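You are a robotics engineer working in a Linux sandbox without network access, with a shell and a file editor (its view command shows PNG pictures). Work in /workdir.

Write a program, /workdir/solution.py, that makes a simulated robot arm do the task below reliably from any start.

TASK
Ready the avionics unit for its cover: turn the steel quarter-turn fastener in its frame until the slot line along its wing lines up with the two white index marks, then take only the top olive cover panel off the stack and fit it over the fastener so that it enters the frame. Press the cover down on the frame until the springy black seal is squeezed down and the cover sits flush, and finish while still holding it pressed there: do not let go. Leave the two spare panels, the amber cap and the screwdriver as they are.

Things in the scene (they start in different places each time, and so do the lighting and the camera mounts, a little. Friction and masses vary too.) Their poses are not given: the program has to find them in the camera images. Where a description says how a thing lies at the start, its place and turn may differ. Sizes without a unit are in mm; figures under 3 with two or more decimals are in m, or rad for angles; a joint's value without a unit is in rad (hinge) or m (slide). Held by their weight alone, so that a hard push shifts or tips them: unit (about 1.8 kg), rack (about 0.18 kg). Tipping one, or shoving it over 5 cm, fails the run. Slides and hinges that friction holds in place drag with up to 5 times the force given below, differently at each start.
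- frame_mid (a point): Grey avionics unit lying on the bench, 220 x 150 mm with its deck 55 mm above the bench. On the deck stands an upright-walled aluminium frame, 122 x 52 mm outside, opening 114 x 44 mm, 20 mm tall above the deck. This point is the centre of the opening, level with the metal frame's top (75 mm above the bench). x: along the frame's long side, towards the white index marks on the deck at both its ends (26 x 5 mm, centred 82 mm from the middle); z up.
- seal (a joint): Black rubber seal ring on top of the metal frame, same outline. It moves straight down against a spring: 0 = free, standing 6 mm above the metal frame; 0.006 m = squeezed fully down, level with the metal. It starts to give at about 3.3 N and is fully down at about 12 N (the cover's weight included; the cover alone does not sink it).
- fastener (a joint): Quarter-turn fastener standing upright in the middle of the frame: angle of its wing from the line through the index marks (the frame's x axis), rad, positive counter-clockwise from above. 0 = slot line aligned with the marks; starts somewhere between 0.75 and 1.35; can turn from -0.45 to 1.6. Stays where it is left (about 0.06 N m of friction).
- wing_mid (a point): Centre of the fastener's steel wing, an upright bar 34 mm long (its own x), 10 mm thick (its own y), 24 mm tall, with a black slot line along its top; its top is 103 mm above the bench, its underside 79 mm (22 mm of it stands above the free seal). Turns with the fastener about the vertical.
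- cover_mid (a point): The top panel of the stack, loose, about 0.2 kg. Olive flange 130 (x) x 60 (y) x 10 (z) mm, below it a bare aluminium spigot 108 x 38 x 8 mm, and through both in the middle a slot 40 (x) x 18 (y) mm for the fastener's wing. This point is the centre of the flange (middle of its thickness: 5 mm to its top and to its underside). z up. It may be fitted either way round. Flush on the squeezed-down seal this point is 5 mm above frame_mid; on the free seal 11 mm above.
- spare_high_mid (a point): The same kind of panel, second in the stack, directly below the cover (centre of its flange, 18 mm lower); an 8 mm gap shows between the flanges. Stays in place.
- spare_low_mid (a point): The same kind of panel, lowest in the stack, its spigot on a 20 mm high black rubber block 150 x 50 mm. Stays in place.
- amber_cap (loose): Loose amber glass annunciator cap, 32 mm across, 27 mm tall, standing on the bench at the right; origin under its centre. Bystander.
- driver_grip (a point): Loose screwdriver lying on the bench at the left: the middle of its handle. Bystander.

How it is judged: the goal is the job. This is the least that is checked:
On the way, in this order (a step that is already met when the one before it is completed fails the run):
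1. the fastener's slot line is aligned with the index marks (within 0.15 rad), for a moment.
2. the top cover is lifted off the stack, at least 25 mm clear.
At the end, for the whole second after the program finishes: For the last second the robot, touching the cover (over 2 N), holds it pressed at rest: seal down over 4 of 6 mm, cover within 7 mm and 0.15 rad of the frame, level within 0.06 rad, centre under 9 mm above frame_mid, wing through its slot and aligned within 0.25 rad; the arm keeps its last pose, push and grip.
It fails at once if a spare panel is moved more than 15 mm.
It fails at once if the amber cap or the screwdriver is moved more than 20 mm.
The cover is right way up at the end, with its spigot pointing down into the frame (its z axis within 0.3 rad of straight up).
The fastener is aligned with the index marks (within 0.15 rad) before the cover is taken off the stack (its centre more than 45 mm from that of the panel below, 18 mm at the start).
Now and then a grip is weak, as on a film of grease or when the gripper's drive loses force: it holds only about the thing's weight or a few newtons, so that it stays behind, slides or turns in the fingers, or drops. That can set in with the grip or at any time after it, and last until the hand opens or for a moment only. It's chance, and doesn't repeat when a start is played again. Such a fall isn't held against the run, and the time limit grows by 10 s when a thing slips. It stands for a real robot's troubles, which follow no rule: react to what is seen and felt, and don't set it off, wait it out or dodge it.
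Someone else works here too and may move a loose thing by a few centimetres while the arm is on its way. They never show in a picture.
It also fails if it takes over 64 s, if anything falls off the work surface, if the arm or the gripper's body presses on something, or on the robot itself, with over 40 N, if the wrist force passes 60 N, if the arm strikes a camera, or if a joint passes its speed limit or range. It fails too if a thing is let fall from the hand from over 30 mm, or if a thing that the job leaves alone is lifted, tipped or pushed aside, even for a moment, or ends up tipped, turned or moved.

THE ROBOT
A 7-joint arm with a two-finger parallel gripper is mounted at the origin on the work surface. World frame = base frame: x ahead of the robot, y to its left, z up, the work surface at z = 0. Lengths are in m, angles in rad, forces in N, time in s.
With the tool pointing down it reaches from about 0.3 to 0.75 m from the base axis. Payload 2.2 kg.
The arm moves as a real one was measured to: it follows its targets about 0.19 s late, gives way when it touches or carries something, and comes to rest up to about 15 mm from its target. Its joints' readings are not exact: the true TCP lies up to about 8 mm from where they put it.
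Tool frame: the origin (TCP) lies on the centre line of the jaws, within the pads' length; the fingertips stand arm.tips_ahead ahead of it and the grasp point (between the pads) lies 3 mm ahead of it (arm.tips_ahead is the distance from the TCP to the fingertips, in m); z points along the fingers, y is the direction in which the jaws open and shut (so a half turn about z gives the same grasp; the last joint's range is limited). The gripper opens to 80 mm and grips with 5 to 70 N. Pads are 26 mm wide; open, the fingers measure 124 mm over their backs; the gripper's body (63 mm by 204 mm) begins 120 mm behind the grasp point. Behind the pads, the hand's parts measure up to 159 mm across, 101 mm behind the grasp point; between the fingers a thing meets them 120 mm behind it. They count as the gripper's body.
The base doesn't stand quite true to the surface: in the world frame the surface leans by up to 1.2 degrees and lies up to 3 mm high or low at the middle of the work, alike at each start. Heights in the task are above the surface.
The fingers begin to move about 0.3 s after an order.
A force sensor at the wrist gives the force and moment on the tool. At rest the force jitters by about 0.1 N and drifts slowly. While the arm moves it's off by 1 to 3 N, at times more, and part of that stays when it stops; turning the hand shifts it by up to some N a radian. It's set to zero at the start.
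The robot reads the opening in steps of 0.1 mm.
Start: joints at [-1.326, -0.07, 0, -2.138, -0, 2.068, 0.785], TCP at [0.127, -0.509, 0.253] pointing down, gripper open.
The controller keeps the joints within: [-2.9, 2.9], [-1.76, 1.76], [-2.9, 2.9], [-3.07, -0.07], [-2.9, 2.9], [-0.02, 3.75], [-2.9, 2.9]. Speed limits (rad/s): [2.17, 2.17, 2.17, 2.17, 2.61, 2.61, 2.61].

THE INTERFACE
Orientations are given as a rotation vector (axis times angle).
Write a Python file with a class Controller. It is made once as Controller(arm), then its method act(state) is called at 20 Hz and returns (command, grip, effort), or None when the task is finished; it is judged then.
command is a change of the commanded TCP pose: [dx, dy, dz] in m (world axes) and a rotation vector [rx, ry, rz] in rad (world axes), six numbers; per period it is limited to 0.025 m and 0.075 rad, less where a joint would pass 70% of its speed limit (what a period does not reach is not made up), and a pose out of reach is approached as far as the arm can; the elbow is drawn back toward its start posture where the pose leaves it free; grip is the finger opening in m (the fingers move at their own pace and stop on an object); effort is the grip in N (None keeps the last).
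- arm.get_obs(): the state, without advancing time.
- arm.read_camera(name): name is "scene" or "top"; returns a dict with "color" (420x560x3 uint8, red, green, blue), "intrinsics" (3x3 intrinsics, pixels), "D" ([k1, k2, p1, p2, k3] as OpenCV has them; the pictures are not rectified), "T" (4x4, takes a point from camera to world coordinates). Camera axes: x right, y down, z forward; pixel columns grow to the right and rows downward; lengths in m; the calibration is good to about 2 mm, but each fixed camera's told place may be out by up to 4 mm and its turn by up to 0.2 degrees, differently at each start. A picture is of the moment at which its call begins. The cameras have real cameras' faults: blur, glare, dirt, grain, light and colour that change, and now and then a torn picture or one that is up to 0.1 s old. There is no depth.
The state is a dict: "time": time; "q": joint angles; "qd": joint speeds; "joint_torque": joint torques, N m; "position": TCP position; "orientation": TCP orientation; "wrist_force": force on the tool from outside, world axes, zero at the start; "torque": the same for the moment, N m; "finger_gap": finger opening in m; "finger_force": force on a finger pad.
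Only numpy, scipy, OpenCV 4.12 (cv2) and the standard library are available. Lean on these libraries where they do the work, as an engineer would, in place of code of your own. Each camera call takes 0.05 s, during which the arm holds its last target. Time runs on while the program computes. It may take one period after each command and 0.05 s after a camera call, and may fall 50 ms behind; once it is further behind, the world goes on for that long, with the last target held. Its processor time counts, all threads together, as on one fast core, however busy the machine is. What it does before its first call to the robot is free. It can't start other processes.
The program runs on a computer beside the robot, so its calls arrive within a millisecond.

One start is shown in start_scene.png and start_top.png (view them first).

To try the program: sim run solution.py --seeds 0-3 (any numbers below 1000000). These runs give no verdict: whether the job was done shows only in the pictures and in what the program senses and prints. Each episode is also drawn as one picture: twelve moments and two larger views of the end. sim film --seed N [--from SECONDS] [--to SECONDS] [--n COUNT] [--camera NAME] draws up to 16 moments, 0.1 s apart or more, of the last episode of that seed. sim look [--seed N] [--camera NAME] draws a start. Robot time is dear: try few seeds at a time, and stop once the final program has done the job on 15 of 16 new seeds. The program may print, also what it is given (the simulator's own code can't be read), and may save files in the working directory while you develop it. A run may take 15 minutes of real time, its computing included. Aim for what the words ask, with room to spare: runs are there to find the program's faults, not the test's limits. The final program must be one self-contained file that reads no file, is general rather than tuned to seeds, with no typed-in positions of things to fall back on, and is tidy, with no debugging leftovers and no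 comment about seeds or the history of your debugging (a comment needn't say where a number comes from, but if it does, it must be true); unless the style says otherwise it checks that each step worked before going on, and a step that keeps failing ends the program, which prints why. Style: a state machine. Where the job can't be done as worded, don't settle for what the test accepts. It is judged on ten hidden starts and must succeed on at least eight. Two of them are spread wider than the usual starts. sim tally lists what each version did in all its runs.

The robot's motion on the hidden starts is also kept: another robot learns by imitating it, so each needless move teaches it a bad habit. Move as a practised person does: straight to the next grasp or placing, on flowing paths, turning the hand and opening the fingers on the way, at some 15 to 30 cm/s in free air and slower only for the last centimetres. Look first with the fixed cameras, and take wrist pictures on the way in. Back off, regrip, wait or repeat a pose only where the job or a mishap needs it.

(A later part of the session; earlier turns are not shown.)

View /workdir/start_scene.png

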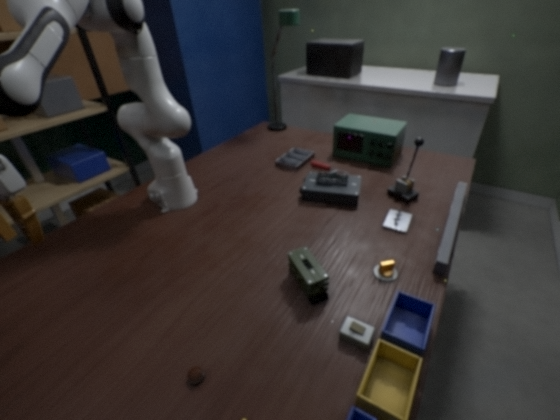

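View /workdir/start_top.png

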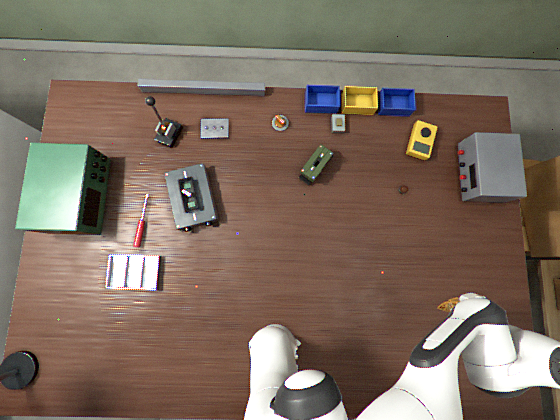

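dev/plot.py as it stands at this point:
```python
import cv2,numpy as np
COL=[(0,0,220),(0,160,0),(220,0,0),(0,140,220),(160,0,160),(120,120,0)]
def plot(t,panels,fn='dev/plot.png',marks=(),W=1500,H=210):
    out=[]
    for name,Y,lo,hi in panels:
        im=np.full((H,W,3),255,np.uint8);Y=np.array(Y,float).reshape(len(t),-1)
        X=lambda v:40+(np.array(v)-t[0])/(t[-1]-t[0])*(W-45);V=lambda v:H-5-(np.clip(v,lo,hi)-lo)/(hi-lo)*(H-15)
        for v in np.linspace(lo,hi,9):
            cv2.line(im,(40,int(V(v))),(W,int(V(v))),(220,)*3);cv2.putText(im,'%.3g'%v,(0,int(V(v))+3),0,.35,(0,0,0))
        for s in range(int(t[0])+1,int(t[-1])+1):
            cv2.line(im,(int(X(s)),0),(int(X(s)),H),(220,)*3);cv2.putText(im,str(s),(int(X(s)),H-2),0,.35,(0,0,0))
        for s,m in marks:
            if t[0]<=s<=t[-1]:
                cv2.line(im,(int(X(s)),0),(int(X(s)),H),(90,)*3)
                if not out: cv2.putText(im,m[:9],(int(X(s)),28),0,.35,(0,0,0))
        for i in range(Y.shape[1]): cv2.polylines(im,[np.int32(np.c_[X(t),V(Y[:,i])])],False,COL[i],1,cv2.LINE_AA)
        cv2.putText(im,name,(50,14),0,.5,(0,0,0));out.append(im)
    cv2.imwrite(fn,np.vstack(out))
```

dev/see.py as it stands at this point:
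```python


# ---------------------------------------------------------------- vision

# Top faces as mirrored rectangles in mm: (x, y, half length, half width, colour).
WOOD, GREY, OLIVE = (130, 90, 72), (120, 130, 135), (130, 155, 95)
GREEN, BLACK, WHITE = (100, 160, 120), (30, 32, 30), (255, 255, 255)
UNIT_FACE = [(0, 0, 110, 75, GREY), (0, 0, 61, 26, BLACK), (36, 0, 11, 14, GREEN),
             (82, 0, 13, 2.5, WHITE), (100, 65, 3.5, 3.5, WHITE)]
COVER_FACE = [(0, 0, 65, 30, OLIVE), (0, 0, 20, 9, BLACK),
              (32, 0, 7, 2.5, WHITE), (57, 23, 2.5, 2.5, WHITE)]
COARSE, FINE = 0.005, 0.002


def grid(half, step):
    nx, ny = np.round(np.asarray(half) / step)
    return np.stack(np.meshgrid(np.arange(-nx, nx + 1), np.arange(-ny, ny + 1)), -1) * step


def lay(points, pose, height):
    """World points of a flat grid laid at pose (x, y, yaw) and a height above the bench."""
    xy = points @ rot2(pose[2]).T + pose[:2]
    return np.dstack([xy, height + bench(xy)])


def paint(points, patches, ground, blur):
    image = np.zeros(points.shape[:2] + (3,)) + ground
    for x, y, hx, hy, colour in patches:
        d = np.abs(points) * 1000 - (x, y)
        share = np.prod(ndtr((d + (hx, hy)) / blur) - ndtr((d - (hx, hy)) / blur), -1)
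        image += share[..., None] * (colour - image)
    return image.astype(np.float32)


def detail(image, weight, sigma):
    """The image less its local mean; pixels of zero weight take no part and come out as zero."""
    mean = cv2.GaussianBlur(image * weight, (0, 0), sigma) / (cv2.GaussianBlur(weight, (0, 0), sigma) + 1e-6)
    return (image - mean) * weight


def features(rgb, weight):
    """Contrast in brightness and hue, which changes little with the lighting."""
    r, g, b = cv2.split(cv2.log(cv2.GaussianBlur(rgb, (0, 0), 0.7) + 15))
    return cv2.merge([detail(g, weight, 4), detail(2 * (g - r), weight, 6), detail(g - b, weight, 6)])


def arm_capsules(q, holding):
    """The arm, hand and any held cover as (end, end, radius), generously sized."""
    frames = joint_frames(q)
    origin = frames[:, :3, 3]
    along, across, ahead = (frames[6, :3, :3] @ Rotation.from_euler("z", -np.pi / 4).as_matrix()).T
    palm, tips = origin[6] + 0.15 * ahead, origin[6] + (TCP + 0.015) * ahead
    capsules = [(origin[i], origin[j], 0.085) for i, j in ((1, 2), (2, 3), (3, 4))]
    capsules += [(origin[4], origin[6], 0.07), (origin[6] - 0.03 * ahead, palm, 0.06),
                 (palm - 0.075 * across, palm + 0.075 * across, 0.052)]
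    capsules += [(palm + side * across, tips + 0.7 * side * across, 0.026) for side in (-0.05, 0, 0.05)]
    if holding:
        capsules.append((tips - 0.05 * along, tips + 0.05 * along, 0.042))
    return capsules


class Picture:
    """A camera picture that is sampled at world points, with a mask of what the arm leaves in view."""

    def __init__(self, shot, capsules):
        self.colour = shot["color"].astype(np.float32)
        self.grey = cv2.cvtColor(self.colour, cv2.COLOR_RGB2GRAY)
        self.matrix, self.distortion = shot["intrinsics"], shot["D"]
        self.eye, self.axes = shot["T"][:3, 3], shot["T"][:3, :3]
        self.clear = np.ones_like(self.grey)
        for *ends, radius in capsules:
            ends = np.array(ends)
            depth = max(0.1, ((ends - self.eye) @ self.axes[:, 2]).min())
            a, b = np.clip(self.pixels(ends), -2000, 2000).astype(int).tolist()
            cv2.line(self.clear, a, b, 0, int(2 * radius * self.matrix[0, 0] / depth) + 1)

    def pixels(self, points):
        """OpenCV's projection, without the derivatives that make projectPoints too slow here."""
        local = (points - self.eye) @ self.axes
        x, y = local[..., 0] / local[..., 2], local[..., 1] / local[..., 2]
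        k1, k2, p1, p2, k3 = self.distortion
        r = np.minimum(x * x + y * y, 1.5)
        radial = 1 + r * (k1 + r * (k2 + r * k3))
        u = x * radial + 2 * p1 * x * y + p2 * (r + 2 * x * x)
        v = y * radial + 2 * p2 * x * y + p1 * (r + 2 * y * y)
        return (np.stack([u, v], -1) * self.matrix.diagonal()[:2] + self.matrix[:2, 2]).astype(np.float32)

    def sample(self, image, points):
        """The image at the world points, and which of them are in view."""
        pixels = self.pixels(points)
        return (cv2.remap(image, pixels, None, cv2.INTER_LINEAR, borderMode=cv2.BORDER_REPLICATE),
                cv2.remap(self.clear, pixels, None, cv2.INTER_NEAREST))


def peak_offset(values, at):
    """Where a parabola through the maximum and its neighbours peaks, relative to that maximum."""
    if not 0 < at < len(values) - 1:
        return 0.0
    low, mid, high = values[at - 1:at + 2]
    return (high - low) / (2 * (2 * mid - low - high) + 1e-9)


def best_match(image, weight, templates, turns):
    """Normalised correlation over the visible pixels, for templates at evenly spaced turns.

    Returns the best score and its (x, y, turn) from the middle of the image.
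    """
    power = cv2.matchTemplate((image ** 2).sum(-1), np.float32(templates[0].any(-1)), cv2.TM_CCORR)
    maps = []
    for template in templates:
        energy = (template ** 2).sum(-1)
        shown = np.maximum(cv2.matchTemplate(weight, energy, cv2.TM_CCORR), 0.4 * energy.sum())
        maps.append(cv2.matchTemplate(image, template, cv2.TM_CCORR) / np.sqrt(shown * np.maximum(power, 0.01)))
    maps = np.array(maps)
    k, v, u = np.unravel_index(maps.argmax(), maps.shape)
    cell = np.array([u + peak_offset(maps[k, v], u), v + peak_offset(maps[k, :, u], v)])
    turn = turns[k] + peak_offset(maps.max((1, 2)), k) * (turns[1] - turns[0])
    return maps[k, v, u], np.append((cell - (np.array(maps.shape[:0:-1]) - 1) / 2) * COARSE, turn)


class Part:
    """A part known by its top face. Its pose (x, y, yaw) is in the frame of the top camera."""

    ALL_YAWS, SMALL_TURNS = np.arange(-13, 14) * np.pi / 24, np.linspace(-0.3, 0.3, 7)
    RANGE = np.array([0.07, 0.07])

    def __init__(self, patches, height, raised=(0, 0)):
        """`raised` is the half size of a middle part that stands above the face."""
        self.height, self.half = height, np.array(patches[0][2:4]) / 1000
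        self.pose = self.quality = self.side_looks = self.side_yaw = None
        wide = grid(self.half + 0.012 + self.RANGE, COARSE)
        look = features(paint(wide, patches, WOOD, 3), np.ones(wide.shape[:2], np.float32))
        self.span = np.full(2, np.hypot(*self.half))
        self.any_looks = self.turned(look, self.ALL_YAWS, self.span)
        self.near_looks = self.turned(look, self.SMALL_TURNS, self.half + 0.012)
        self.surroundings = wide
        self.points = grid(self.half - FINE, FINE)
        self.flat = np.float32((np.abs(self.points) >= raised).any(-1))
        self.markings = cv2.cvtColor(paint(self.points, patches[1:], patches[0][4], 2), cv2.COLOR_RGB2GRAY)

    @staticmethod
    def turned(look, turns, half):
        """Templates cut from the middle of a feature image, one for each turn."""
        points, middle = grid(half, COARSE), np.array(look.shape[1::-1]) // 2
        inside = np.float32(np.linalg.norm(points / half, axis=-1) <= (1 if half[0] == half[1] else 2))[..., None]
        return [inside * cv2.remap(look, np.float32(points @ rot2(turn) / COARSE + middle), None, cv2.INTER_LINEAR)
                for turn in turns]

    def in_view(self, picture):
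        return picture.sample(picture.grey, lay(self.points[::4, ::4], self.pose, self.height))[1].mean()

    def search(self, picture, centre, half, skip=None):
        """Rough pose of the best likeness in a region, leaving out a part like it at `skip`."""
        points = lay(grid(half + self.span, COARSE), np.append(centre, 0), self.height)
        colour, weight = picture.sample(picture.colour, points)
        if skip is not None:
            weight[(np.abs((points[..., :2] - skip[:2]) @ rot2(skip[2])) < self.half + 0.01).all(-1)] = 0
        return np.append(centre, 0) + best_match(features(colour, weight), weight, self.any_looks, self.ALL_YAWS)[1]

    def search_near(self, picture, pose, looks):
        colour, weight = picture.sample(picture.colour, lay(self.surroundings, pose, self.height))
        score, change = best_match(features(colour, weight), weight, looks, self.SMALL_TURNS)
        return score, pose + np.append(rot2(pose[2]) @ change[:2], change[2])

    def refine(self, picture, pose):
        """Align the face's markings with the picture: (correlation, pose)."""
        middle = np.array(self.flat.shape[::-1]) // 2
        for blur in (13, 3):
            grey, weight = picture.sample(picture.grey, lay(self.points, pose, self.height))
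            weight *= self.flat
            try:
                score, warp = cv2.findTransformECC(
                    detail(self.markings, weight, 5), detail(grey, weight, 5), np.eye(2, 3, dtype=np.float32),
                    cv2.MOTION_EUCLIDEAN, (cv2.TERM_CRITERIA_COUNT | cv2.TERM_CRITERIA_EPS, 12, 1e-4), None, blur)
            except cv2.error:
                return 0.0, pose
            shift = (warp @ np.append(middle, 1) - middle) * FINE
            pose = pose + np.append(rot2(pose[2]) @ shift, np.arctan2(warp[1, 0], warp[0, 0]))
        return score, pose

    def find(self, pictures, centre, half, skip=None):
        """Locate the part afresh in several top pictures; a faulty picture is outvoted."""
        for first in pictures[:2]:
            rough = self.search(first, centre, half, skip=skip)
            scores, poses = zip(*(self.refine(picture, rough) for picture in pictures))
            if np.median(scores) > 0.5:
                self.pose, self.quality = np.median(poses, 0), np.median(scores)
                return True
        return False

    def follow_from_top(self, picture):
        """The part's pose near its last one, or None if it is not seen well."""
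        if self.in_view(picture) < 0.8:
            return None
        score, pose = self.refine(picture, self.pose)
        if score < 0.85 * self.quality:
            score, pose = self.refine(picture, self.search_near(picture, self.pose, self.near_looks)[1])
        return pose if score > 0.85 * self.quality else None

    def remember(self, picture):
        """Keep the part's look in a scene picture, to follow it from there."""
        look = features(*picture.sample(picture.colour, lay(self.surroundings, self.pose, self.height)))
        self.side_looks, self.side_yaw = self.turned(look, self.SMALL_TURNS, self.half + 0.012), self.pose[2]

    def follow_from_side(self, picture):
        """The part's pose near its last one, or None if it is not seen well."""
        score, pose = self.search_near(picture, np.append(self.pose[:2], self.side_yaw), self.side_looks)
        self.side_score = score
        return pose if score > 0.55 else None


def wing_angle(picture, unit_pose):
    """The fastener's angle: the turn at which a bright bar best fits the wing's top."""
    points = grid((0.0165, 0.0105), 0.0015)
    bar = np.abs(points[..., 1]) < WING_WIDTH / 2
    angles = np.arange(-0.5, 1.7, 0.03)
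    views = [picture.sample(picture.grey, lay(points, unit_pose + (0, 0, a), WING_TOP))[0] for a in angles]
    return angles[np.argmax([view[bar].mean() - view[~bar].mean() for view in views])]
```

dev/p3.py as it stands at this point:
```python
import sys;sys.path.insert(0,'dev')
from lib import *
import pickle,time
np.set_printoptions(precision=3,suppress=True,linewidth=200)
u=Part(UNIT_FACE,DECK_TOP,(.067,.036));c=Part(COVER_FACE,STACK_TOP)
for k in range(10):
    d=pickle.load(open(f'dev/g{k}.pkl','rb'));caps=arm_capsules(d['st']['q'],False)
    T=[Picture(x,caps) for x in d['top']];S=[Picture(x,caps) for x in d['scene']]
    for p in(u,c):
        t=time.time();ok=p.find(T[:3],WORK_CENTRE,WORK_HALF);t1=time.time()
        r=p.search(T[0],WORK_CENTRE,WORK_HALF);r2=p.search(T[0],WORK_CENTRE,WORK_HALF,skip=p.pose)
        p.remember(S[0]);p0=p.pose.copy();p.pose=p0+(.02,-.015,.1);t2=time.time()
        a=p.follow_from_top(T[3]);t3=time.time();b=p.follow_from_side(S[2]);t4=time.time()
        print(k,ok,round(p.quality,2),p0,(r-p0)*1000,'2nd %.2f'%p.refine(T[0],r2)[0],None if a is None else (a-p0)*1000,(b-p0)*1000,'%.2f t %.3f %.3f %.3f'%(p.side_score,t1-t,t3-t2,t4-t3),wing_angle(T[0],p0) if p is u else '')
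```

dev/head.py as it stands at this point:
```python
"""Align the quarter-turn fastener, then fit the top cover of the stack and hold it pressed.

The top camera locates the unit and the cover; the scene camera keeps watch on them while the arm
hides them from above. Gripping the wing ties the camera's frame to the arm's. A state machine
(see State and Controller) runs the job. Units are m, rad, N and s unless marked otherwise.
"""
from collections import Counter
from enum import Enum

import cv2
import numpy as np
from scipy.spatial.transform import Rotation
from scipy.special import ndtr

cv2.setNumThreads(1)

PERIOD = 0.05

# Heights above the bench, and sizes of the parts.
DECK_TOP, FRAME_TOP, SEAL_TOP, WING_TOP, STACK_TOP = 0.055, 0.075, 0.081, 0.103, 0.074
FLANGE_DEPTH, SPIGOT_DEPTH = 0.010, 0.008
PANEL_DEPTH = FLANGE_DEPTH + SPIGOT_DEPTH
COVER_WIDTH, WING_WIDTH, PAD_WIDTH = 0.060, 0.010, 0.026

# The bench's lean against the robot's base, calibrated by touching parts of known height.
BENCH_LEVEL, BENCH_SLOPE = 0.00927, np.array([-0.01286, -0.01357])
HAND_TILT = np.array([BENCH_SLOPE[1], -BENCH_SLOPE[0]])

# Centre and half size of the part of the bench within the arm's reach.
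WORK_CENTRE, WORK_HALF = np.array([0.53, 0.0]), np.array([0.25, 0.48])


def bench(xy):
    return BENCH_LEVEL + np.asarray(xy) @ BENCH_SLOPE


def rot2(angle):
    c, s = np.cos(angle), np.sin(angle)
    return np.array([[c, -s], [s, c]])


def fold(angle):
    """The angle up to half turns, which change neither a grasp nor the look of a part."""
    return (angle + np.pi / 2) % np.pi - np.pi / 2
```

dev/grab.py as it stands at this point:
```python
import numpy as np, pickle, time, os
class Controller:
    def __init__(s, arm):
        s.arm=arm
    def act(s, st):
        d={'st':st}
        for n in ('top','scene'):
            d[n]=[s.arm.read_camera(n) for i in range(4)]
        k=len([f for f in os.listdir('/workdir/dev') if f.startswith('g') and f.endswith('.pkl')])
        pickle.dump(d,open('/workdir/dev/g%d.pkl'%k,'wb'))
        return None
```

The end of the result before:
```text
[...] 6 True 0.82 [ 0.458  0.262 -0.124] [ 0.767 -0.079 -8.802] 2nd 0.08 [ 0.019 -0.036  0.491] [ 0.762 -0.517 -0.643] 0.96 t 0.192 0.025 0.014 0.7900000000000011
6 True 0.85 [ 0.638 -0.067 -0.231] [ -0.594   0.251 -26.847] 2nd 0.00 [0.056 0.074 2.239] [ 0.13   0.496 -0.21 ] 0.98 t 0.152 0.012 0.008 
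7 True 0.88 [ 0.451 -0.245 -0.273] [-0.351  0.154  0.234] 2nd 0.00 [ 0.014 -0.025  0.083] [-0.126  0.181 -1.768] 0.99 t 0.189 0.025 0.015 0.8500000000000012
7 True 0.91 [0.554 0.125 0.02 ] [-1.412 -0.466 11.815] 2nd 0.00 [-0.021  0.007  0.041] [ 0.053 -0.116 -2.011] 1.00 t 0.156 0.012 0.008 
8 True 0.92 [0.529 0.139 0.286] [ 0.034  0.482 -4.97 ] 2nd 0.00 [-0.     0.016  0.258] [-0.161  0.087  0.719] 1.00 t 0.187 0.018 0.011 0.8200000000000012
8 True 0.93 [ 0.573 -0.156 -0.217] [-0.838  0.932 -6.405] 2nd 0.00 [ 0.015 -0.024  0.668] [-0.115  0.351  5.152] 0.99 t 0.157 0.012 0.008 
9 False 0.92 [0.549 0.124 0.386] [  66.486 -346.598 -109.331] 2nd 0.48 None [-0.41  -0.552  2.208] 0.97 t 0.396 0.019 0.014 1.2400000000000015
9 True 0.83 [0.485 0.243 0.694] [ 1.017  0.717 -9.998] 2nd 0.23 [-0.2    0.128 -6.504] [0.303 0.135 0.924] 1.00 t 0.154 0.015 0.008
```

```bash
cd /workdir; python3 - <<'E'
s=open('dev/see.py').read()
a=s.index('    def search(');b=s.index('    def remember')
s=s[:a]+'''    def search(self, picture, centre, half, skip=None):
        """Rough pose of the best likeness in a region, leaving out a part like it at `skip`."""
        points = lay(grid(half + self.span, COARSE), np.append(centre, 0), self.height)
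        colour, weight = picture.sample(picture.colour, points)
        if skip is not None:
            weight[(np.abs((points[..., :2] - skip[:2]) @ rot2(skip[2])) < self.half + 0.01).all(-1)] = 0
        return np.append(centre, 0) + best_match(features(colour, weight), weight, self.any_looks, self.ALL_YAWS)[1]

    def search_near(self, picture, pose, looks):
        colour, weight = picture.sample(picture.colour, lay(self.surroundings, pose, self.height))
        score, change = best_match(features(colour, weight), weight, looks, self.SMALL_TURNS)
        return score, pose + np.append(rot2(pose[2]) @ change[:2], change[2])

    def refine(self, picture, pose):
        """Sharpen a pose on the face's markings; it stands as it is if they can't be made out."""
        grey, weight = picture.sample(picture.grey, lay(self.points, pose, self.height))
        weight *= self.flat
        try:
            score, warp = cv2.findTransformECC(
                detail(self.markings, weight, 5), detail(grey, weight, 5), np.eye(2, 3, dtype=np.float32),
                cv2.MOTION_EUCLIDEAN, (cv2.TERM_CRITERIA_COUNT | cv2.TERM_CRITERIA_EPS, 20, 1e-4), None, 5)
        except cv2.error:
            return pose
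        middle = np.array(grey.shape[::-1]) // 2
        shift, turn = (warp @ np.append(middle, 1) - middle) * FINE, np.arctan2(warp[1, 0], warp[0, 0])
        self.fine_score = score
        if score < 0.3 or np.linalg.norm(shift) > 0.006 or abs(turn) > 0.08:
            return pose
        return pose + np.append(rot2(pose[2]) @ shift, turn)

    def find(self, pictures, centre, half, skip=None):
        """Locate the part afresh in several top pictures; a faulty picture is outvoted."""
        for first in pictures[:2]:
            rough = self.search(first, centre, half, skip)
            matches = [self.search_near(picture, rough, self.near_looks) for picture in pictures]
            quality = np.median([score for score, _ in matches])
            pose = np.median([self.refine(picture, pose) for picture, (_, pose) in zip(pictures, matches)], 0)
            self.last_quality = quality
            if quality > 0.5 and np.linalg.norm(pose[:2] - rough[:2]) < 0.01:
                self.pose, self.quality = np.append(pose[:2], fold(pose[2])), quality
                return True
        return False

    def follow_from_top(self, picture):
        """The part's pose near its last one, or None if it is not seen well."""
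        if self.in_view(picture, self.pose) < 0.8:
            return None
        score, pose = self.search_near(picture, self.pose, self.near_looks)
        if score < 0.75 * self.quality or self.in_view(picture, pose) < 0.8:
            return None
        return self.refine(picture, pose)

'''+s[b:]
s=s.replace("def in_view(self, picture):","def in_view(self, picture, pose):").replace("self.points[::4, ::4], self.pose","self.points[::4, ::4], pose")
open('dev/see.py','w').write(s)
s=open('dev/p3.py').read()
s=s.replace("r=p.search(T[0],WORK_CENTRE,WORK_HALF);r2=p.search(T[0],WORK_CENTRE,WORK_HALF,skip=p.pose)","r=p.search(T[0],WORK_CENTRE,WORK_HALF);r2=p.search(T[0],WORK_CENTRE,WORK_HALF,skip=p.pose);fs=p.fine_score")
s=s.replace("'2nd %.2f'%p.refine(T[0],r2)[0]","'fine %.2f 2nd %.2f'%(fs,p.search_near(T[0],r2,p.near_looks)[0]),r2")
open('dev/p3.py','w').write(s)
E
cat dev/head.py dev/arm.py dev/see.py > dev/lib.py;OMP_NUM_THREADS=1 python3 dev/p3.py
```

```text
0 True 0.69 [ 0.523  0.248 -0.487] [ 0.92  -0.523  2.301] fine 0.85 2nd 0.53 [ 0.451  0.201 -0.535] [ 0.006 -0.018  0.283] [-0.348  0.051  0.561] 0.97 t 0.239 0.018 0.015 0.7900000000000011
0 True 0.84 [ 0.447 -0.195 -0.231] [0.447 1.485 9.203] fine 0.93 2nd 0.51 [ 0.439  0.013 -1.152] [ 0.043 -0.002 -1.089] [-0.001  0.065 -7.273] 0.97 t 0.176 0.010 0.008 
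1 True 0.69 [ 0.582 -0.2    0.45 ] [-0.039  0.072 -2.396] fine 0.71 2nd 0.63 [ 0.599 -0.275  0.425] [ 0.04  -0.001  0.896] [ 0.077  0.101 -0.314] 0.98 t 0.230 0.018 0.014 0.9400000000000013
1 True 0.82 [ 0.438  0.313 -0.137] [-0.629 -0.08  -6.417] fine 0.91 2nd 0.36 [ 0.713 -0.204 -0.052] [-0.011  0.016 -0.298] [ 0.351 -0.603 -3.664] 0.99 t 0.178 0.011 0.008 
2 True 0.63 [ 0.609  0.201 -0.409] [ 0.929 -1.663  3.576] fine 0.82 2nd 0.22 [0.747 0.212 0.095] [0.028 0.098 1.177] [ 0.251 -0.02  -3.243] 1.00 t 0.194 0.020 0.014 0.9400000000000013
2 True 0.81 [ 0.629 -0.093 -0.378] [ 0.979 -0.837 -0.79 ] fine 0.95 2nd 0.35 [ 0.761 -0.135 -0.41 ] [ 0.065 -0.049 -0.83 ] [ 0.274 -0.096  4.367] 0.99 t 0.169 0.008 0.006 
3 True 0.72 [ 0.561 -0.256  0.08 ] [ 0.216 -0.002 11.352] fine 0.82 2nd 0.21 [0.776 0.135 0.517] [0.05  0.043 0.305] [-0.    -0.029 -0.953] 0.99 t 0.198 0.020 0.015 1.3000000000000016
3 True 0.78 [ 0.388  0.219 -0.379] [-1.721 -0.12   5.377] fine 0.95 2nd 0.39 [ 0.766 -0.169 -0.077] [ 0.081  0.008 -0.432] [ 1.006 -0.21   4.655] 0.99 t 0.165 0.011 0.008 
4 True 0.75 [ 0.508  0.165 -0.424] [ 1.02  -0.274 11.548] fine 0.92 2nd 0.24 [ 0.634 -0.26  -1.439] [-0.002 -0.059  0.473] [0.092 0.021 0.41 ] 1.00 t 0.215 0.019 0.015 1.2700000000000016
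4 True 0.83 [ 0.625 -0.199  0.009] [-0.695  1.799 15.886] fine 0.86 2nd 0.40 [ 0.768  0.243 -1.702] [0.011 0.005 0.857] [-0.03  -0.098  2.498] 1.00 t 0.156 0.008 0.007 
5 True 0.76 [ 0.441 -0.099 -0.219] [ 0.428 -0.982 -3.323] fine 0.78 2nd 0.25 [0.721 0.171 0.202] [ 0.015  0.015 -0.231] [ 0.108  0.294 -5.162] 0.95 t 0.227 0.023 0.016 0.9700000000000013
5 True 0.86 [ 0.631  0.192 -0.18 ] [-0.098 -0.537 -5.783] fine 0.95 2nd 0.38 [0.773 0.219 1.702] [0.004 0.009 0.268] [ 0.124 -0.116 -1.439] 0.97 t 0.189 0.011 0.009 
6 True 0.7 [ 0.458  0.262 -0.124] [ 0.738 -0.045 -9.056] fine 0.83 2nd 0.26 [0.462 0.359 0.768] [ 0.011 -0.039  0.567] [ 0.754 -0.514 -0.601] 0.96 t 0.256 0.022 0.016 0.7900000000000011
6 True 0.76 [ 0.638 -0.067 -0.231] [ -0.619   0.277 -26.611] fine 0.86 2nd 0.34 [0.48  0.439 0.872] [-0.068  0.159  1.615] [ 0.127  0.494 -0.175] 0.98 t 0.191 0.011 0.009 
7 True 0.76 [ 0.451 -0.245 -0.272] [-0.342  0.18   0.001] fine 0.87 2nd 0.72 [ 0.494 -0.183 -0.168] [0.016 0.002 0.253] [-0.125  0.175 -1.765] 0.99 t 0.253 0.023 0.017 0.8500000000000012
7 True 0.79 [0.554 0.125 0.02 ] [-1.432 -0.445 11.769] fine 0.92 2nd 0.39 [0.774 0.169 1.15 ] [-0.002  0.013  0.611] [ 0.048 -0.106 -1.958] 1.00 t 0.192 0.011 0.009 
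8 True 0.77 [0.529 0.139 0.287] [ 0.017  0.493 -5.077] fine 0.92 2nd 0.37 [ 0.568  0.039 -1.516] [-0.01   0.026  0.035] [-0.161  0.093  0.655] 1.00 t 0.209 0.019 0.011 0.8200000000000012
8 True 0.85 [ 0.573 -0.156 -0.218] [-0.936  0.908 -5.513] fine 0.94 2nd 0.42 [0.78  0.152 1.702] [ 0.058 -0.038  0.341] [-0.108  0.356  5.246] 0.99 t 0.145 0.008 0.007 
9 True 0.6 [ 0.616 -0.222  0.276] [-0.859 -0.079  1.478] fine 0.47 2nd 0.20 [ 0.531  0.214 -0.378] [0.136 0.243 0.234] [-0.026 -0.045  0.509] 1.00 t 0.197 0.020 0.013 1.2400000000000015
9 True 0.74 [0.485 0.243 0.696] [  1.132   0.685 -12.157] fine 0.85 2nd 0.40 [ 0.737  0.042 -0.623] [ -0.003   0.26  -10.604] [0.305 0.14  0.863] 1.00 t 0.157 0.011 0.009
```

```bash
cd /workdir; python3 - <<'E'
s=open('dev/see.py').read()
a=s.index('    def refine(');b=s.index('    def remember')
s=s[:a]+'''    def measure(self, picture, pose):
        """Match outline and colours near a pose, then sharpen it on the markings: (score, pose)."""
        rough_score, pose = self.search_near(picture, pose, self.near_looks)
        grey, weight = picture.sample(picture.grey, lay(self.points, pose, self.height))
        weight *= self.flat
        try:
            score, warp = cv2.findTransformECC(
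                detail(self.markings, weight, 5), detail(grey, weight, 5), np.eye(2, 3, dtype=np.float32),
                cv2.MOTION_EUCLIDEAN, (cv2.TERM_CRITERIA_COUNT | cv2.TERM_CRITERIA_EPS, 20, 1e-4), None, 5)
        except cv2.error:
            score, warp = 0.0, np.eye(2, 3)
        middle = np.array(grey.shape[::-1]) // 2
        shift, turn = (warp @ np.append(middle, 1) - middle) * FINE, np.arctan2(warp[1, 0], warp[0, 0])
        if score > 0.3 and np.linalg.norm(shift) < 0.006 and abs(turn) < 0.08:
            pose = pose + np.append(rot2(pose[2]) @ shift, turn)
        return (rough_score + score) / 2, pose

    def find(self, pictures, centre, half, least=0.42, skip=None):
        """Locate the part afresh in several top pictures; a faulty picture is outvoted."""
        for first in pictures[:2]:
            rough = self.search(first, centre, half, skip)
            scores, poses = zip(*(self.measure(picture, rough) for picture in pictures))
            quality, pose = np.median(scores), np.median(poses, 0)
            if quality > least and np.linalg.norm(pose[:2] - rough[:2]) < 0.01:
                self.pose, self.quality = np.append(pose[:2], fold(pose[2])), quality
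                return True
        return False

    def follow_from_top(self, picture):
        """The part's pose near its last one, or None if it is not seen well."""
        if self.in_view(picture, self.pose) < 0.8:
            return None
        score, pose = self.measure(picture, self.pose)
        return pose if score > 0.8 * self.quality and self.in_view(picture, pose) > 0.8 else None

'''+s[b:]
open('dev/see.py','w').write(s)
E
cat > dev/job.py <<'E'


# ---------------------------------------------------------------- the job

OPEN, WING_OPENING, FEELER_OPENING = 0.080, 0.044, 0.040
WING_EFFORT, COVER_EFFORT = 40, 60
FINGER_DELAY = 0.3
WING_GRIP_DEPTH, COVER_GRIP_DEPTH = 0.014, 0.012   # of the fingertips below a part's top
CRUISE_HEIGHT = 0.150                              # of the fingertips above the bench
CRUISE_SPEED, TURN_SPEED = 0.21, 0.85              # mean speeds over a stroke
PRESS_FORCE = 18
MAX_TRIES = 4

# Heights of the spigot's underside that tell what the cover has landed on.
ON_WING_ABOVE = (WING_TOP + SEAL_TOP) / 2
ON_SEAL_ABOVE = SEAL_TOP - 0.0055
FLUSH = FRAME_TOP - SPIGOT_DEPTH

# Offsets (along, across) in mm that the cover slides through until it drops in.
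WING_SEARCH = [(7, 0), (-7, 0), (-7, 5), (7, 5), (7, -5), (-14, -5), (-14, 0), (-20, 0), (20, 0)]
SEAL_SEARCH = [(0, 3.5), (0, -3.5), (3, -2), (3, 2), (-3, 2), (-3, -2), (0, 0)]


class State(Enum):
    """Each state is run by the Controller method of the same name, which returns the next state."""

    LOOK = "finding the unit and the stack"
    REACH_WING = "reaching for the fastener"
    TURN_WING = "gripping and turning the fastener"
    REACH_COVER = "reaching for the cover"
    GRIP_COVER = "gripping the cover"
    CARRY = "carrying the cover to the frame"
    INSERT = "lowering the cover into the frame"
    SEARCH = "feeling for the way into the frame"
    PRESS = "pressing the cover down"
    LOOK_AGAIN = "looking again after a mishap"
    FEEL_COVER = "feeling for the cover's height"
    PUT_BACK = "putting the cover back for a new grip"
    DONE = "done"


class Failure(Exception):
    """The job can't go on."""


class Controller:
    def __init__(self, arm):
        self.arm = arm
        self.unit = Part(UNIT_FACE, DECK_TOP, raised=(0.067, 0.036))
        self.cover = Part(COVER_FACE, STACK_TOP)
        self.state, self.steps = State.LOOK, self.run()
        self.obs = self.servo = self.path = None
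        self.opening, self.effort = OPEN, WING_EFFORT
        self.free, self.push, self.learn = (), 0.0, True
        self.loads = []                # recent upward forces on the hand
        self.wing = None               # the fastener's angle
        self.wing_done = False
        self.offset = np.zeros(2)      # from the top camera's frame to the arm's
        self.stack = None              # pose of the stack
        self.cover_on_stack = True
        self.held = None               # middle of the spigot's underside from the TCP: along, across, up
        self.unloaded = 0.0            # upward force with the cover hanging free

    def act(self, state):
        self.obs = state
        if self.servo is None:
            self.servo = Servo(state)
            self.halt()
        self.loads = self.loads[-7:] + [state["wrist_force"][2]]
        try:
            next(self.steps)
        except StopIteration:
            return None
        except Failure as failure:
            print(f"Stopped while {self.state.value}: {failure}")
            return None
        return self.servo.command(self.obs, self.path, self.free, self.push, self.learn), self.opening, self.effort

    def run(self):
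        """The state machine. Every yield lets one control period pass."""
        tries = Counter()
        while self.state is not State.DONE:
            tries[self.state] += 1
            if tries[self.state] > MAX_TRIES + 2 * (self.state is State.INSERT):
                raise Failure("this step keeps failing")
            self.free, self.push, self.learn = (), 0.0, True
            self.state = yield from getattr(self, self.state.name.lower())()
        print("The cover is fitted and held pressed.")

    # ---- sensing

    @property
    def time(self):
        return self.obs["time"]

    @property
    def hand(self):
        """The measured (x, y, z, yaw)."""
        return hand_pose(self.obs)[[0, 1, 2, 5]]

    @property
    def spigot_height(self):
        return self.hand[2] + self.held[2] - bench(self.hand[:2])

    @property
    def cover_lost(self):
        return self.obs["finger_gap"] < COVER_WIDTH - 0.006

    def picture(self, camera):
        capsules = arm_capsules(self.obs["q"], self.held is not None)
        picture = Picture(self.arm.read_camera(camera), capsules)
        self.obs = self.arm.get_obs()
        return picture

    def sight(self, part):
        """The part's pose from the camera that the arm hides it from least, or None."""
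        if self.last_top.with_arm(arm_capsules(self.obs["q"], self.held is not None)).shows(part):
            pose = part.follow_from_top(self.picture("top"))
        else:
            pose = part.follow_from_side(self.picture("scene"))
        self.obs = self.arm.get_obs()
        return pose

    def has_moved(self, part):
        """Look at a part, and take over its new pose if two pictures agree that it has moved."""
        first = self.sight(part)
        if first is None or apart(first, part.pose) < 0.006:
            return False
        second = self.sight(part)
        if second is None or apart(first, second) > 0.004:
            return False
        part.pose = second
        return True

    def hand_over(self, part, tips, turn=0.0):
        """The hand's pose over a part's middle, with the fingertips at a height above the bench."""
        xy = part.pose[:2] + self.offset
        return np.array([*xy, bench(xy) + tips + self.arm.tips_ahead, part.pose[2] + turn])

    def hand_at_frame(self, spigot_height):
        """The hand's pose that centres the held cover over the frame."""
        pose = self.hand_over(self.unit, spigot_height - self.held[2] - self.arm.tips_ahead)
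        pose[:2] -= rot2(pose[3]) @ self.held[:2]
        return pose

    # ---- moving

    def halt(self):
        self.path = Path(self.hand)

    def wait(self, duration):
        end = self.time + duration
        while self.time < end:
            yield

    def finish_path(self):
        while self.time < self.path.end + Servo.DELAY:
            yield

    def give_way(self):
        """Let the hand drift sideways with whatever it holds."""
        self.free = (0, 1)
        self.path.start[:2] += 0.5 * (self.hand - self.path.at(self.time - Servo.DELAY))[:2]

    def plan_flight(self, goal):
        """Rise, cross and come down to the goal in one flowing move; returns when the crossing ends."""
        start = self.path.goal
        change = goal - start
        distance = np.linalg.norm(change[:2])
        crossing = max(0.6, 0.25 + distance / CRUISE_SPEED, abs(change[3]) / TURN_SPEED)
        cruise = max(bench(goal[:2]) + CRUISE_HEIGHT + self.arm.tips_ahead, goal[2])
        rise, begin = cruise - start[2], self.time
        if rise > 0.01:
            self.path.add([0, 0, rise, 0], begin, 0.35 + 6 * rise)
            begin += 5 * rise
        else:
            self.path.add([0, 0, rise, 0], begin, crossing)
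        self.path.add(change * [1, 1, 0, 1], begin, crossing)
        drop = cruise - goal[2]
        self.path.add([0, 0, -drop, 0], begin + crossing - 0.35, 0.5 + 9 * drop)
        return begin + crossing

    def fly(self, part, goal, clear_until):
        """Fly to goal() and keep an eye on the part, following it if it is moved.

        Runs until the hand is within `clear_until` above the goal, or has lost the cover.
        """
        self.plan_flight(goal())
        checkpoints = [0.24, 0.11, clear_until + 0.022]
        while np.linalg.norm((self.path.at(self.time) - self.path.goal)[:3]) > clear_until:
            if self.held is not None and self.cover_lost:
                return
            remaining = np.linalg.norm((self.path.at(self.time) - self.path.goal)[:3])
            if checkpoints and remaining < checkpoints[0] and self.path.end - self.time < 2.5:
                checkpoints = [c for c in checkpoints if c < remaining]
                if self.has_moved(part):
                    if remaining < 0.1:
                        self.path.add([0, 0, 0.03, 0], self.time, 0.5)
                        self.path.add([0, 0, -0.03, 0], self.time + 0.55, 0.8)
                    self.path.add(goal() - self.path.goal, self.time, 0.65)
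            yield

    def come_down(self, closing=False):
        """Finish the path, ordering the fingers to arrive with it; False if something is in the way."""
        unloaded = np.median(self.loads)
        while self.time < self.path.end + Servo.DELAY:
            if min(self.loads[-2:]) - unloaded > 4.5:
                self.halt()
                return False
            if closing and self.time > self.path.end + Servo.DELAY - FINGER_DELAY / 2:
                self.opening = 0.0
            yield
        return True

    def close_fingers(self, yielding=False):
        """Close until the fingers have come to rest, and return the gap."""
        self.opening, begin, gaps = 0.0, self.time, []
        while len(gaps) < 3 or abs(gaps[-3] - gaps[-1]) > 0.0004 or self.time < begin + FINGER_DELAY + 0.1:
            if yielding and self.obs["finger_gap"] < 0.03:
                self.give_way()
            yield
            gaps.append(self.obs["finger_gap"])
        return gaps[-1]

    def open_fingers(self, opening=OPEN):
        """Open, and wait until the fingers have let go."""
        self.opening, self.held, self.push = opening, None, 0.0
        enough, end = min(self.obs["finger_gap"] + 0.004, opening - 0.002), self.time + 1
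        while self.obs["finger_gap"] < enough and self.time < end:
            yield

    def touch_down(self, depth, speed):
        """Go straight down until something is felt; False if there is nothing within the depth."""
        unloaded = np.median(self.loads)
        self.path.add([0, 0, -depth, 0], self.time, depth / speed)
        while self.time < self.path.end + Servo.DELAY:
            if self.loads[-1] - unloaded > 3:
                self.halt()
                return True
            yield
        return False

    # ---- states

    def look(self):
        pictures = [self.picture("top") for _ in range(3)]
        side = self.picture("scene")
        for part, name in ((self.unit, "unit"), (self.cover, "stack")):
            if not part.find(pictures, WORK_CENTRE, WORK_HALF):
                print(f"The {name} is not in sight.")
                yield
                return State.LOOK
            part.remember(side)
        self.last_top, self.stack = pictures[-1], self.cover.pose
        self.wing = np.median([wing_angle(picture, self.unit.pose) for picture in pictures])
        self.obs = self.arm.get_obs()
        return State.REACH_WING

    def reach_wing(self):
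        self.opening, self.effort = WING_OPENING, WING_EFFORT
        yield from self.fly(self.unit, lambda: self.hand_over(self.unit, WING_TOP - WING_GRIP_DEPTH, self.wing), 0.025)
        arrived = yield from self.come_down(closing=True)
        return State.TURN_WING if arrived else State.LOOK_AGAIN

    def turn_wing(self):
        gap = yield from self.close_fingers(yielding=True)
        if gap < WING_WIDTH - 0.003:
            return State.LOOK_AGAIN
        before = self.hand
        turn = self.unit.pose[2] - self.path.goal[3]
        self.path.add([0, 0, 0, turn], self.time, 0.2 + abs(turn) / TURN_SPEED)
        while self.time < self.path.end + 2 * Servo.DELAY:
            self.give_way()
            yield
        after = self.hand
        # A wing that lags behind the hand wedges the pads apart.
        lag = max(0.0, np.arctan((self.obs["finger_gap"] - WING_WIDTH - 0.0005) / PAD_WIDTH))
        self.wing = after[3] - self.unit.pose[2] + lag
        self.wing_done = abs(self.wing) < 0.06
        self.free = ()
        if not self.wing_done:
            yield from self.open_fingers(WING_OPENING)
            self.path.add([0, 0, 0, lag], self.time, 0.3 + lag / TURN_SPEED)
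            yield from self.finish_path()
            return State.TURN_WING
        # The fastener's axis lay midway between the pads both before and after the turn.
        across = np.array([rot2(pose[3])[:, 1] for pose in (before, after)])
        misses = [n @ (pose[:2] - self.unit.pose[:2] - self.offset) for n, pose in zip(across, (before, after))]
        self.offset = self.offset + np.linalg.lstsq(across, misses, rcond=0.2)[0]
        self.touched = self.unit.pose[:2] + self.offset
        yield from self.open_fingers()
        return State.REACH_COVER

    def reach_cover(self):
        self.opening, self.effort = OPEN, COVER_EFFORT
        yield from self.fly(self.cover, lambda: self.hand_over(self.cover, self.cover.height - COVER_GRIP_DEPTH), 0.025)
        arrived = yield from self.come_down()
        return State.GRIP_COVER if arrived else State.LOOK_AGAIN

    def grip_cover(self):
        self.opening, self.effort = 0.0, COVER_EFFORT
        yield
        if self.cover_on_stack:
            self.stack = self.cover.pose
            if not self.wing_looks_aligned():
                self.wing_done = False
                yield from self.open_fingers()
                return State.REACH_WING
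        gap = yield from self.close_fingers()
        if abs(gap - COVER_WIDTH) > 0.003:
            return State.LOOK_AGAIN
        hand = self.hand
        along = rot2(hand[3])[:, 0] @ (self.cover.pose[:2] + self.offset - hand[:2])
        self.held = np.array([along, 0, bench(hand[:2]) + self.cover.height - PANEL_DEPTH - hand[2]])
        self.unloaded = np.median(self.loads) - 2
        in_frame = apart(self.cover.pose, self.unit.pose) < 0.01 and self.spigot_height < ON_SEAL_ABOVE
        return State.PRESS if in_frame else State.CARRY

    def wing_looks_aligned(self):
        """Check the fastener from above, if it is in view, and bring the unit's pose up to date."""
        for _ in range(2):
            picture = self.picture("top")
            pose = self.unit.follow_from_top(picture)
            if pose is None:
                return True
            if np.linalg.norm(pose[:2] + self.offset - self.touched) < 0.006:
                self.offset = self.touched - pose[:2]
            self.unit.pose, self.wing = pose, wing_angle(picture, pose)
            if abs(self.wing) < 0.14:
                return True
        return False

    def carry(self):
        yield from self.fly(self.unit, lambda: self.hand_at_frame(WING_TOP + 0.006), 0.008)
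        return State.LOOK_AGAIN if self.cover_lost else State.INSERT

    def insert(self):
        if self.spigot_height > WING_TOP + 0.004:
            self.unloaded = np.median(self.loads)
        drop = self.path.goal[2] - self.hand_at_frame(FLUSH)[2]
        self.path.add([0, 0, -drop, 0], max(self.time, self.path.end - 0.25), 0.4 + 25 * abs(drop))
        while self.spigot_height > ON_SEAL_ABOVE - 0.001:
            if self.cover_lost:
                return State.LOOK_AGAIN
            if self.loads[-1] - self.unloaded > 4.5 and self.spigot_height > ON_SEAL_ABOVE:
                return State.SEARCH
            yield
        return State.PRESS

    def search(self):
        on_wing = self.spigot_height > ON_WING_ABOVE
        level, centre = self.spigot_height, self.hand
        self.path = Path(centre - [0, 0, 0.004 if on_wing else 0.005, 0])
        self.path.start[3] = self.unit.pose[2]
        self.learn = False
        for waypoint in WING_SEARCH if on_wing else SEAL_SEARCH:
            change = centre[:2] + rot2(centre[3]) @ waypoint / 1000 - self.path.goal[:2]
            self.path.add([*change, 0, 0], self.time, 0.2 + np.linalg.norm(change) / 0.02)
            while self.time < self.path.end + Servo.DELAY:
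                yield
                if self.cover_lost:
                    return State.LOOK_AGAIN
                if self.spigot_height < level - 0.0025 and self.loads[-1] - self.unloaded < 2:
                    self.halt()
                    return State.INSERT
        self.halt()
        return State.PUT_BACK if on_wing else State.FEEL_COVER

    def press(self):
        self.path.add([0, 0, self.hand_at_frame(FLUSH)[2] - self.path.goal[2], 0], self.time, 0.4)
        self.free, self.learn = (0, 1, 2), False
        begin, heights = self.time, []
        while self.time < begin + 4:
            force = np.mean(self.loads[-2:]) - self.unloaded
            self.push = np.clip(self.push + np.clip(0.2 * (PRESS_FORCE - force), -1.5, 1.5), 0, 2 * PRESS_FORCE)
            if self.cover_lost or self.spigot_height < FLUSH - 0.005:
                break
            heights = heights[-9:] + [self.spigot_height] if abs(force - PRESS_FORCE) < 3 else []
            if len(heights) == 10 and np.ptp(heights) < 0.0005:
                if self.spigot_height < FLUSH + 0.003:
                    return State.DONE
                break
            yield
        self.halt()
        return State.FEEL_COVER

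    def feel_cover(self):
        """Let go of a cover that lies on the frame or elsewhere, touch its top and get ready to grip."""
        if self.held is not None:
            self.cover.pose, self.cover.height = self.unit.pose, SEAL_TOP + FLANGE_DEPTH
            self.cover_on_stack = False
            yield from self.open_fingers()
            self.path.add(self.hand_over(self.cover, self.cover.height + 0.018) - self.path.goal, self.time, 0.7)
            yield from self.wait(0.4)
            self.opening = FEELER_OPENING
            yield from self.wait(0.7)
        else:
            self.opening = FEELER_OPENING
            self.plan_flight(self.hand_over(self.cover, self.cover.height + 0.025))
            yield from self.finish_path()
        if not (yield from self.touch_down(0.05, 0.025)):
            return State.LOOK_AGAIN
        self.cover.height = self.hand[2] - self.arm.tips_ahead - bench(self.hand[:2])
        self.path.add([0, 0, 0.004, 0], self.time, 0.3)
        self.opening = OPEN
        yield from self.wait(FINGER_DELAY + 0.35)
        self.path.add([0, 0, -0.004 - COVER_GRIP_DEPTH, 0], self.time, 0.5)
        arrived = yield from self.come_down()
        return State.GRIP_COVER if arrived else State.LOOK_AGAIN

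    def put_back(self):
        self.cover.pose, self.cover.height = self.stack, STACK_TOP
        self.plan_flight(self.hand_over(self.cover, STACK_TOP + 0.008))
        yield from self.finish_path()
        yield from self.touch_down(0.035, 0.03)
        return State.LOOK_AGAIN

    def look_again(self):
        """Let go, swing the arm out of the top camera's view, and find the parts anew."""
        self.path = Path(self.path.at(self.time))
        if not self.cover_lost or self.opening == 0:
            yield from self.open_fingers()
        self.opening, self.held = OPEN, None
        aside = self.hand
        aside[:2] = rot2(self.swing_aside()) @ aside[:2]
        aside[2] = bench(aside[:2]) + CRUISE_HEIGHT + self.arm.tips_ahead
        self.plan_flight(aside)
        yield from self.finish_path()
        pictures, side = [self.picture("top") for _ in range(3)], self.picture("scene")
        pose = self.unit.follow_from_top(pictures[-1])
        if pose is not None:
            self.unit.pose = pose
        if not self.wing_done:
            self.wing = np.median([wing_angle(picture, self.unit.pose) for picture in pictures])
            next_state = State.REACH_WING
        else:
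            next_state = self.find_cover(pictures)
            self.cover.remember(side)
        self.obs = self.arm.get_obs()
        return next_state

    def swing_aside(self):
        """The least turn about the base that lets the top camera see around where the hand was."""
        around = lay(grid((0.13, 0.13), 0.02), np.append(self.hand[:2], 0), DECK_TOP)

        def hidden(swing):
            view = self.last_top.with_arm(arm_capsules(self.obs["q"] + swing * np.eye(7)[0], False))
            return 1 - view.sample(view.grey, around)[1].mean()

        bearing = np.arctan2(self.hand[1], self.hand[0])
        swings = [swing for swing in np.arange(-1.2, 1.21, 0.1) if abs(bearing + swing) < 0.9]
        return min(swings, key=lambda swing: hidden(swing) + 0.08 * abs(swing))

    def find_cover(self, pictures):
        """A panel away from the stack is the fallen cover; failing that, it is the stack's top one."""
        cover = self.cover
        cover.height = (PANEL_DEPTH + SEAL_TOP) / 2
        self.cover_on_stack = not cover.find(pictures, WORK_CENTRE, WORK_HALF, least=0.58, skip=self.stack)
        if self.cover_on_stack:
            cover.height = STACK_TOP
            if not cover.find(pictures, self.stack[:2], Part.RANGE):
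                raise Failure("the cover is nowhere to be seen")
            return State.REACH_COVER
        place = np.abs((cover.pose[:2] - self.unit.pose[:2]) @ rot2(self.unit.pose[2]))
        cover.height = SEAL_TOP + PANEL_DEPTH if (place < self.unit.half).all() else PANEL_DEPTH
        cover.find(pictures, cover.pose[:2], Part.RANGE)
        return State.FEEL_COVER
E
python3 - <<'E'
s=open('/workdir/dev/see.py').read()
s=s.replace('''        self.clear = np.ones_like(self.grey)
''','''        self.with_arm(capsules)

    def with_arm(self, capsules):
        self.clear = np.ones_like(self.grey)
''').replace('''/ depth) + 1)
''','''/ depth) + 1)
        return self

    def shows(self, part):
        return part.in_view(self, part.pose) > 0.9
''')
s=s.replace('''def paint(''','''def apart(pose, other):
    """How far two poses (x, y, yaw) differ, a turn counting by its effect 60 mm from the middle."""
    return np.linalg.norm(np.append(pose[:2] - other[:2], 0.06 * fold(pose[2] - other[2])))


def paint(''')
open('/workdir/dev/see.py','w').write(s)
E
cat > dev/build.sh <<'E'
cd /workdir; cat dev/head.py dev/arm.py dev/see.py dev/job.py > solution.py
E
sh dev/build.sh
cat > dev/run.py <<'E'
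import sys;sys.path.insert(0,'/workdir');sys.path.insert(0,'/workdir/dev')
import solution as S,numpy as np,pickle,os
np.set_printoptions(precision=1,suppress=True,linewidth=200)
class Controller(S.Controller):
    def __init__(s,arm):
        super().__init__(arm);s.log=[];s.last=None;s.marks=[];s.shots=[]
    def picture(s,cam):
        p=super().picture(cam);s.shots.append((s.time,cam,p.colour.astype(np.uint8),p.clear>0,p.matrix,p.distortion,p.eye,p.axes,s.obs));s.cam=cam;return p
    def sight(s,part):
        p=super().sight(part)
        print('    see %.2f'%s.time,'U' if part is s.unit else 'C',s.cam,None if p is None else (p-part.pose)*1000,'%.2f'%part.side_score if s.cam=='scene' and hasattr(part,'side_score') else '');return p
    def wing_looks_aligned(s):
        p=s.unit.pose;r=super().wing_looks_aligned();print('    wing seen %.2f'%s.wing,s.unit.pose is not p,(s.unit.pose-p)*1000);return r
    def act(s,st):
        r=super().act(st)
        if s.state!=s.last or r is None:
            x=''
            if s.held is not None: x='spigot %.1f held %s lat %s'%(s.spigot_height*1000,s.held*1000,(s.hand-s.hand_at_frame(0))[:2]@S.rot2(s.hand[3])*1000)
            if s.state.name=='REACH_WING': x=str(s.unit.pose*1000)+str(s.cover.pose*1000)+' wing %.2f q %.2f %.2f'%(s.wing,s.unit.quality,s.cover.quality)
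            if s.state.name=='REACH_COVER': x='offset %s wing %.3f'%(s.offset*1000,s.wing)
            print('%.2f'%s.time,s.state.name,'gap %.1f ff %.0f Fz %.1f'%(st['finger_gap']*1000,st['finger_force'],st['wrist_force'][2]),x);s.last=s.state;s.marks.append((s.time,s.state.name))
        s.log.append((s.obs,np.insert(s.path.at(s.time-.125),3,S.HAND_TILT)-S.hand_pose(s.obs),s.push,s.servo.commanded.copy()))
        if r is None:
            k=len([f for f in os.listdir('/workdir/dev') if f.startswith('r') and f.endswith('.pkl')]);print('log',k,'tilt',s.log[-1][1][3:]*1000)
            pickle.dump((s.log,s.marks,s.shots),open('/workdir/dev/r%d.pkl'%k,'wb'))
        return r
E
cat > dev/pl.py <<'E'
import sys;sys.path.insert(0,'dev')
import pickle,numpy as np
from plot import plot
log,marks,_=pickle.load(open('dev/r%s.pkl'%sys.argv[1],'rb'))
if len(sys.argv)>2: log=[l for l in log if float(sys.argv[2])<=l[0]['time']<=float(sys.argv[3])]
g=lambda k:np.array([l[0][k] for l in log]);t=g('time');E=np.array([l[1] for l in log])*1000
v=np.linalg.norm(np.gradient(g('position'),t,axis=0),axis=1)
plot(t,[('err',E[:,:3],-8,8),('rot',E[:,3:],-40,40),('F',g('wrist_force'),-12,20),('gap,ff',np.c_[g('finger_gap')*1000,g('finger_force')],0,80),('z',g('position')[:,2],.06,.22),('v',v,0,.4)],marks=marks,H=180)
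E
sim run dev/run.py --seeds 0-1
```

```text
seed 0: ran (19.2 s, 0.25 s of it while the program computed)
  peaks (forces smoothed over 0.04 s; joint_speed as a share of its limit): {'wrist_N': 19.07, 'joint_speed': 0.41}
  printed:
    0.45 REACH_WING gap 80.5 ff 0 Fz 0.0 [ 523.   247.6 -487.4][ 447.  -194.8 -230.8] wing 0.79 q 0.77 0.89
        see 3.35 U top [0.  0.  0.4] 
        see 3.95 U scene [-0.1  0.1 -4.2] 0.98
        see 4.85 U scene [-0.1  0.4 -5.6] 0.97
    5.60 TURN_WING gap 44.0 ff 0 Fz 0.0 
    8.10 REACH_COVER gap 13.9 ff 0 Fz -0.1 offset [ 2.1 -1.5] wing -0.007
        see 9.70 C top [-0.1 -0.1  1. ] 
        see 10.30 C scene [-0.   0.2 12.3] 0.97
        see 11.15 C scene [-0.5 -0.2 -9.5] 0.94
    11.90 GRIP_COVER gap 80.0 ff 0 Fz -0.8 
        wing seen -0.02 True [-0.3  1.1  1.3]
    12.60 CARRY gap 57.0 ff 60 Fz 0.2 spigot 56.0 held [  0.2   0.  -26.8] lat [  27.2 -448.2]
        see 14.25 U top [0.1 0.  0.3] 
        see 14.70 U scene [ 0.2 -0.  -8.1] 0.96
        see 15.35 U scene [-0.   0.4 -8.1] 0.94
    15.65 INSERT gap 57.0 ff 60 Fz -2.2 spigot 122.8 held [  0.2   0.  -26.8] lat [-0.   0.8]
    16.85 PRESS gap 57.0 ff 60 Fz 2.1 spigot 73.4 held [  0.2   0.  -26.8] lat [-0.4  0.6]
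    The cover is fitted and held pressed.
    17.90 DONE gap 57.0 ff 60 Fz 17.1 spigot 67.4 held [  0.2   0.  -26.8] lat [-0.8  0.1]
    log 0 tilt [ 2.1 -1.8  2.4]
seed 1: ran (46.67 s, 1.42 s of it while the program computed)
  peaks (forces smoothed over 0.04 s; joint_speed as a share of its limit): {'wrist_N': 5.49, 'joint_speed': 0.42}
  printed:
    0.50 REACH_WING gap 80.5 ff 0 Fz 0.0 [ 581.6 -200.1  450.5][ 438.3  313.1 -137.4] wing 0.94 q 0.73 0.87
        see 2.35 U top [-0.1  0.1 -1.7] 
        see 2.95 U scene [-0.1  0.3  3.2] 1.00
        see 3.75 U scene [0.5 0.  3.1] 0.96
    4.55 TURN_WING gap 44.0 ff 0 Fz -0.0 
    7.25 REACH_COVER gap 13.7 ff 0 Fz -0.3 offset [ 1.6 -6.7] wing -0.001
        see 9.15 C top [ 0.1  0.1 -0.9] 
        see 9.75 C scene [ 0.2  0.3 -7.9] 0.98
        see 10.65 C scene [-1.  -0.2 -3.9] 0.98
    11.40 GRIP_COVER gap 80.0 ff 0 Fz -0.1 
        wing seen 0.07 True [-10.6   3.8 -85.9]
    12.10 CARRY gap 57.0 ff 60 Fz -0.1 spigot 56.0 held [  0.3   0.  -26.9] lat [-202.8  486. ]
        see 14.10 U top [-0.1  0.1  0.1] 
        see 14.60 U scene [ 0.3  0.  10.9] 0.90
        see 15.25 U scene [ 1.2 -0.2  0.4] 0.92
    15.55 INSERT gap 57.0 ff 60 Fz -1.9 spigot 125.4 held [  0.3   0.  -26.9] lat [ 0.5 -1.9]
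    16.15 SEARCH gap 57.0 ff 60 Fz 2.9 spigot 102.7 held [  0.3   0.  -26.9] lat [ 0.6 -2.1]
    18.05 LOOK_AGAIN gap 53.9 ff 60 Fz 0.0 
    20.94 REACH_COVER gap 80.0 ff 0 Fz -0.3 offset [ 1.6 -6.7] wing 0.070
        see 23.29 C top [-0.2  0.   1.5] 
        see 23.99 C scene [ 2.5 -2.9  0.1] 0.92
        see 24.94 C scene [-0.6 -1.4 38.2] 0.97
    25.69 GRIP_COVER gap 80.0 ff 0 Fz 0.1 
        wing seen 0.10 True [ 0.1 -0.1  0. ]
    26.99 LOOK_AGAIN gap 0.5 ff 0 Fz -0.2 
    30.36 REACH_COVER gap 80.0 ff 0 Fz -0.1 offset [ 1.6 -6.7] wing 0.100
        see 31.06 C top [-0.1  0.1  4.2] 
        see 31.66 C scene [  0.5   4.8 -60.1] 0.91
        see 32.46 C scene [  0.4   4.3 -67.1] 0.92
    33.21 GRIP_COVER gap 80.0 ff 0 Fz 0.6 
        wing seen 0.10 True [ 0. -0.  0.]
    34.51 LOOK_AGAIN gap 0.5 ff 0 Fz 0.1 
    37.89 REACH_COVER gap 80.0 ff 0 Fz 0.2 offset [ 1.6 -6.7] wing 0.100
        see 38.59 C top [-0.1  0.1  4.4] 
        see 39.19 C scene [  0.5   4.9 -67.3] 0.91
        see 39.24 C scene [  0.7   4.8 -68.5] 0.91
        see 39.99 C scene [ 0.  -0.5 -3.7] 0.91
    40.74 GRIP_COVER gap 80.0 ff 0 Fz 0.3 
        wing seen 0.07 True [ 0.   0.  -0.2]
    42.04 LOOK_AGAIN gap 0.5 ff 0 Fz 0.5 
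    Stopped while reaching for the cover: this step keeps failing
    45.37 REACH_COVER gap 80.0 ff 0 Fz 0.1 offset [ 1.6 -6.7] wing 0.070
    log 1 tilt [-0.   1.5 -4.3]
seed 0 drawn, picture: /workdir/pics/film_23_0.png
seed 1 drawn, picture: /workdir/pics/film_23_1.png
2 run
```

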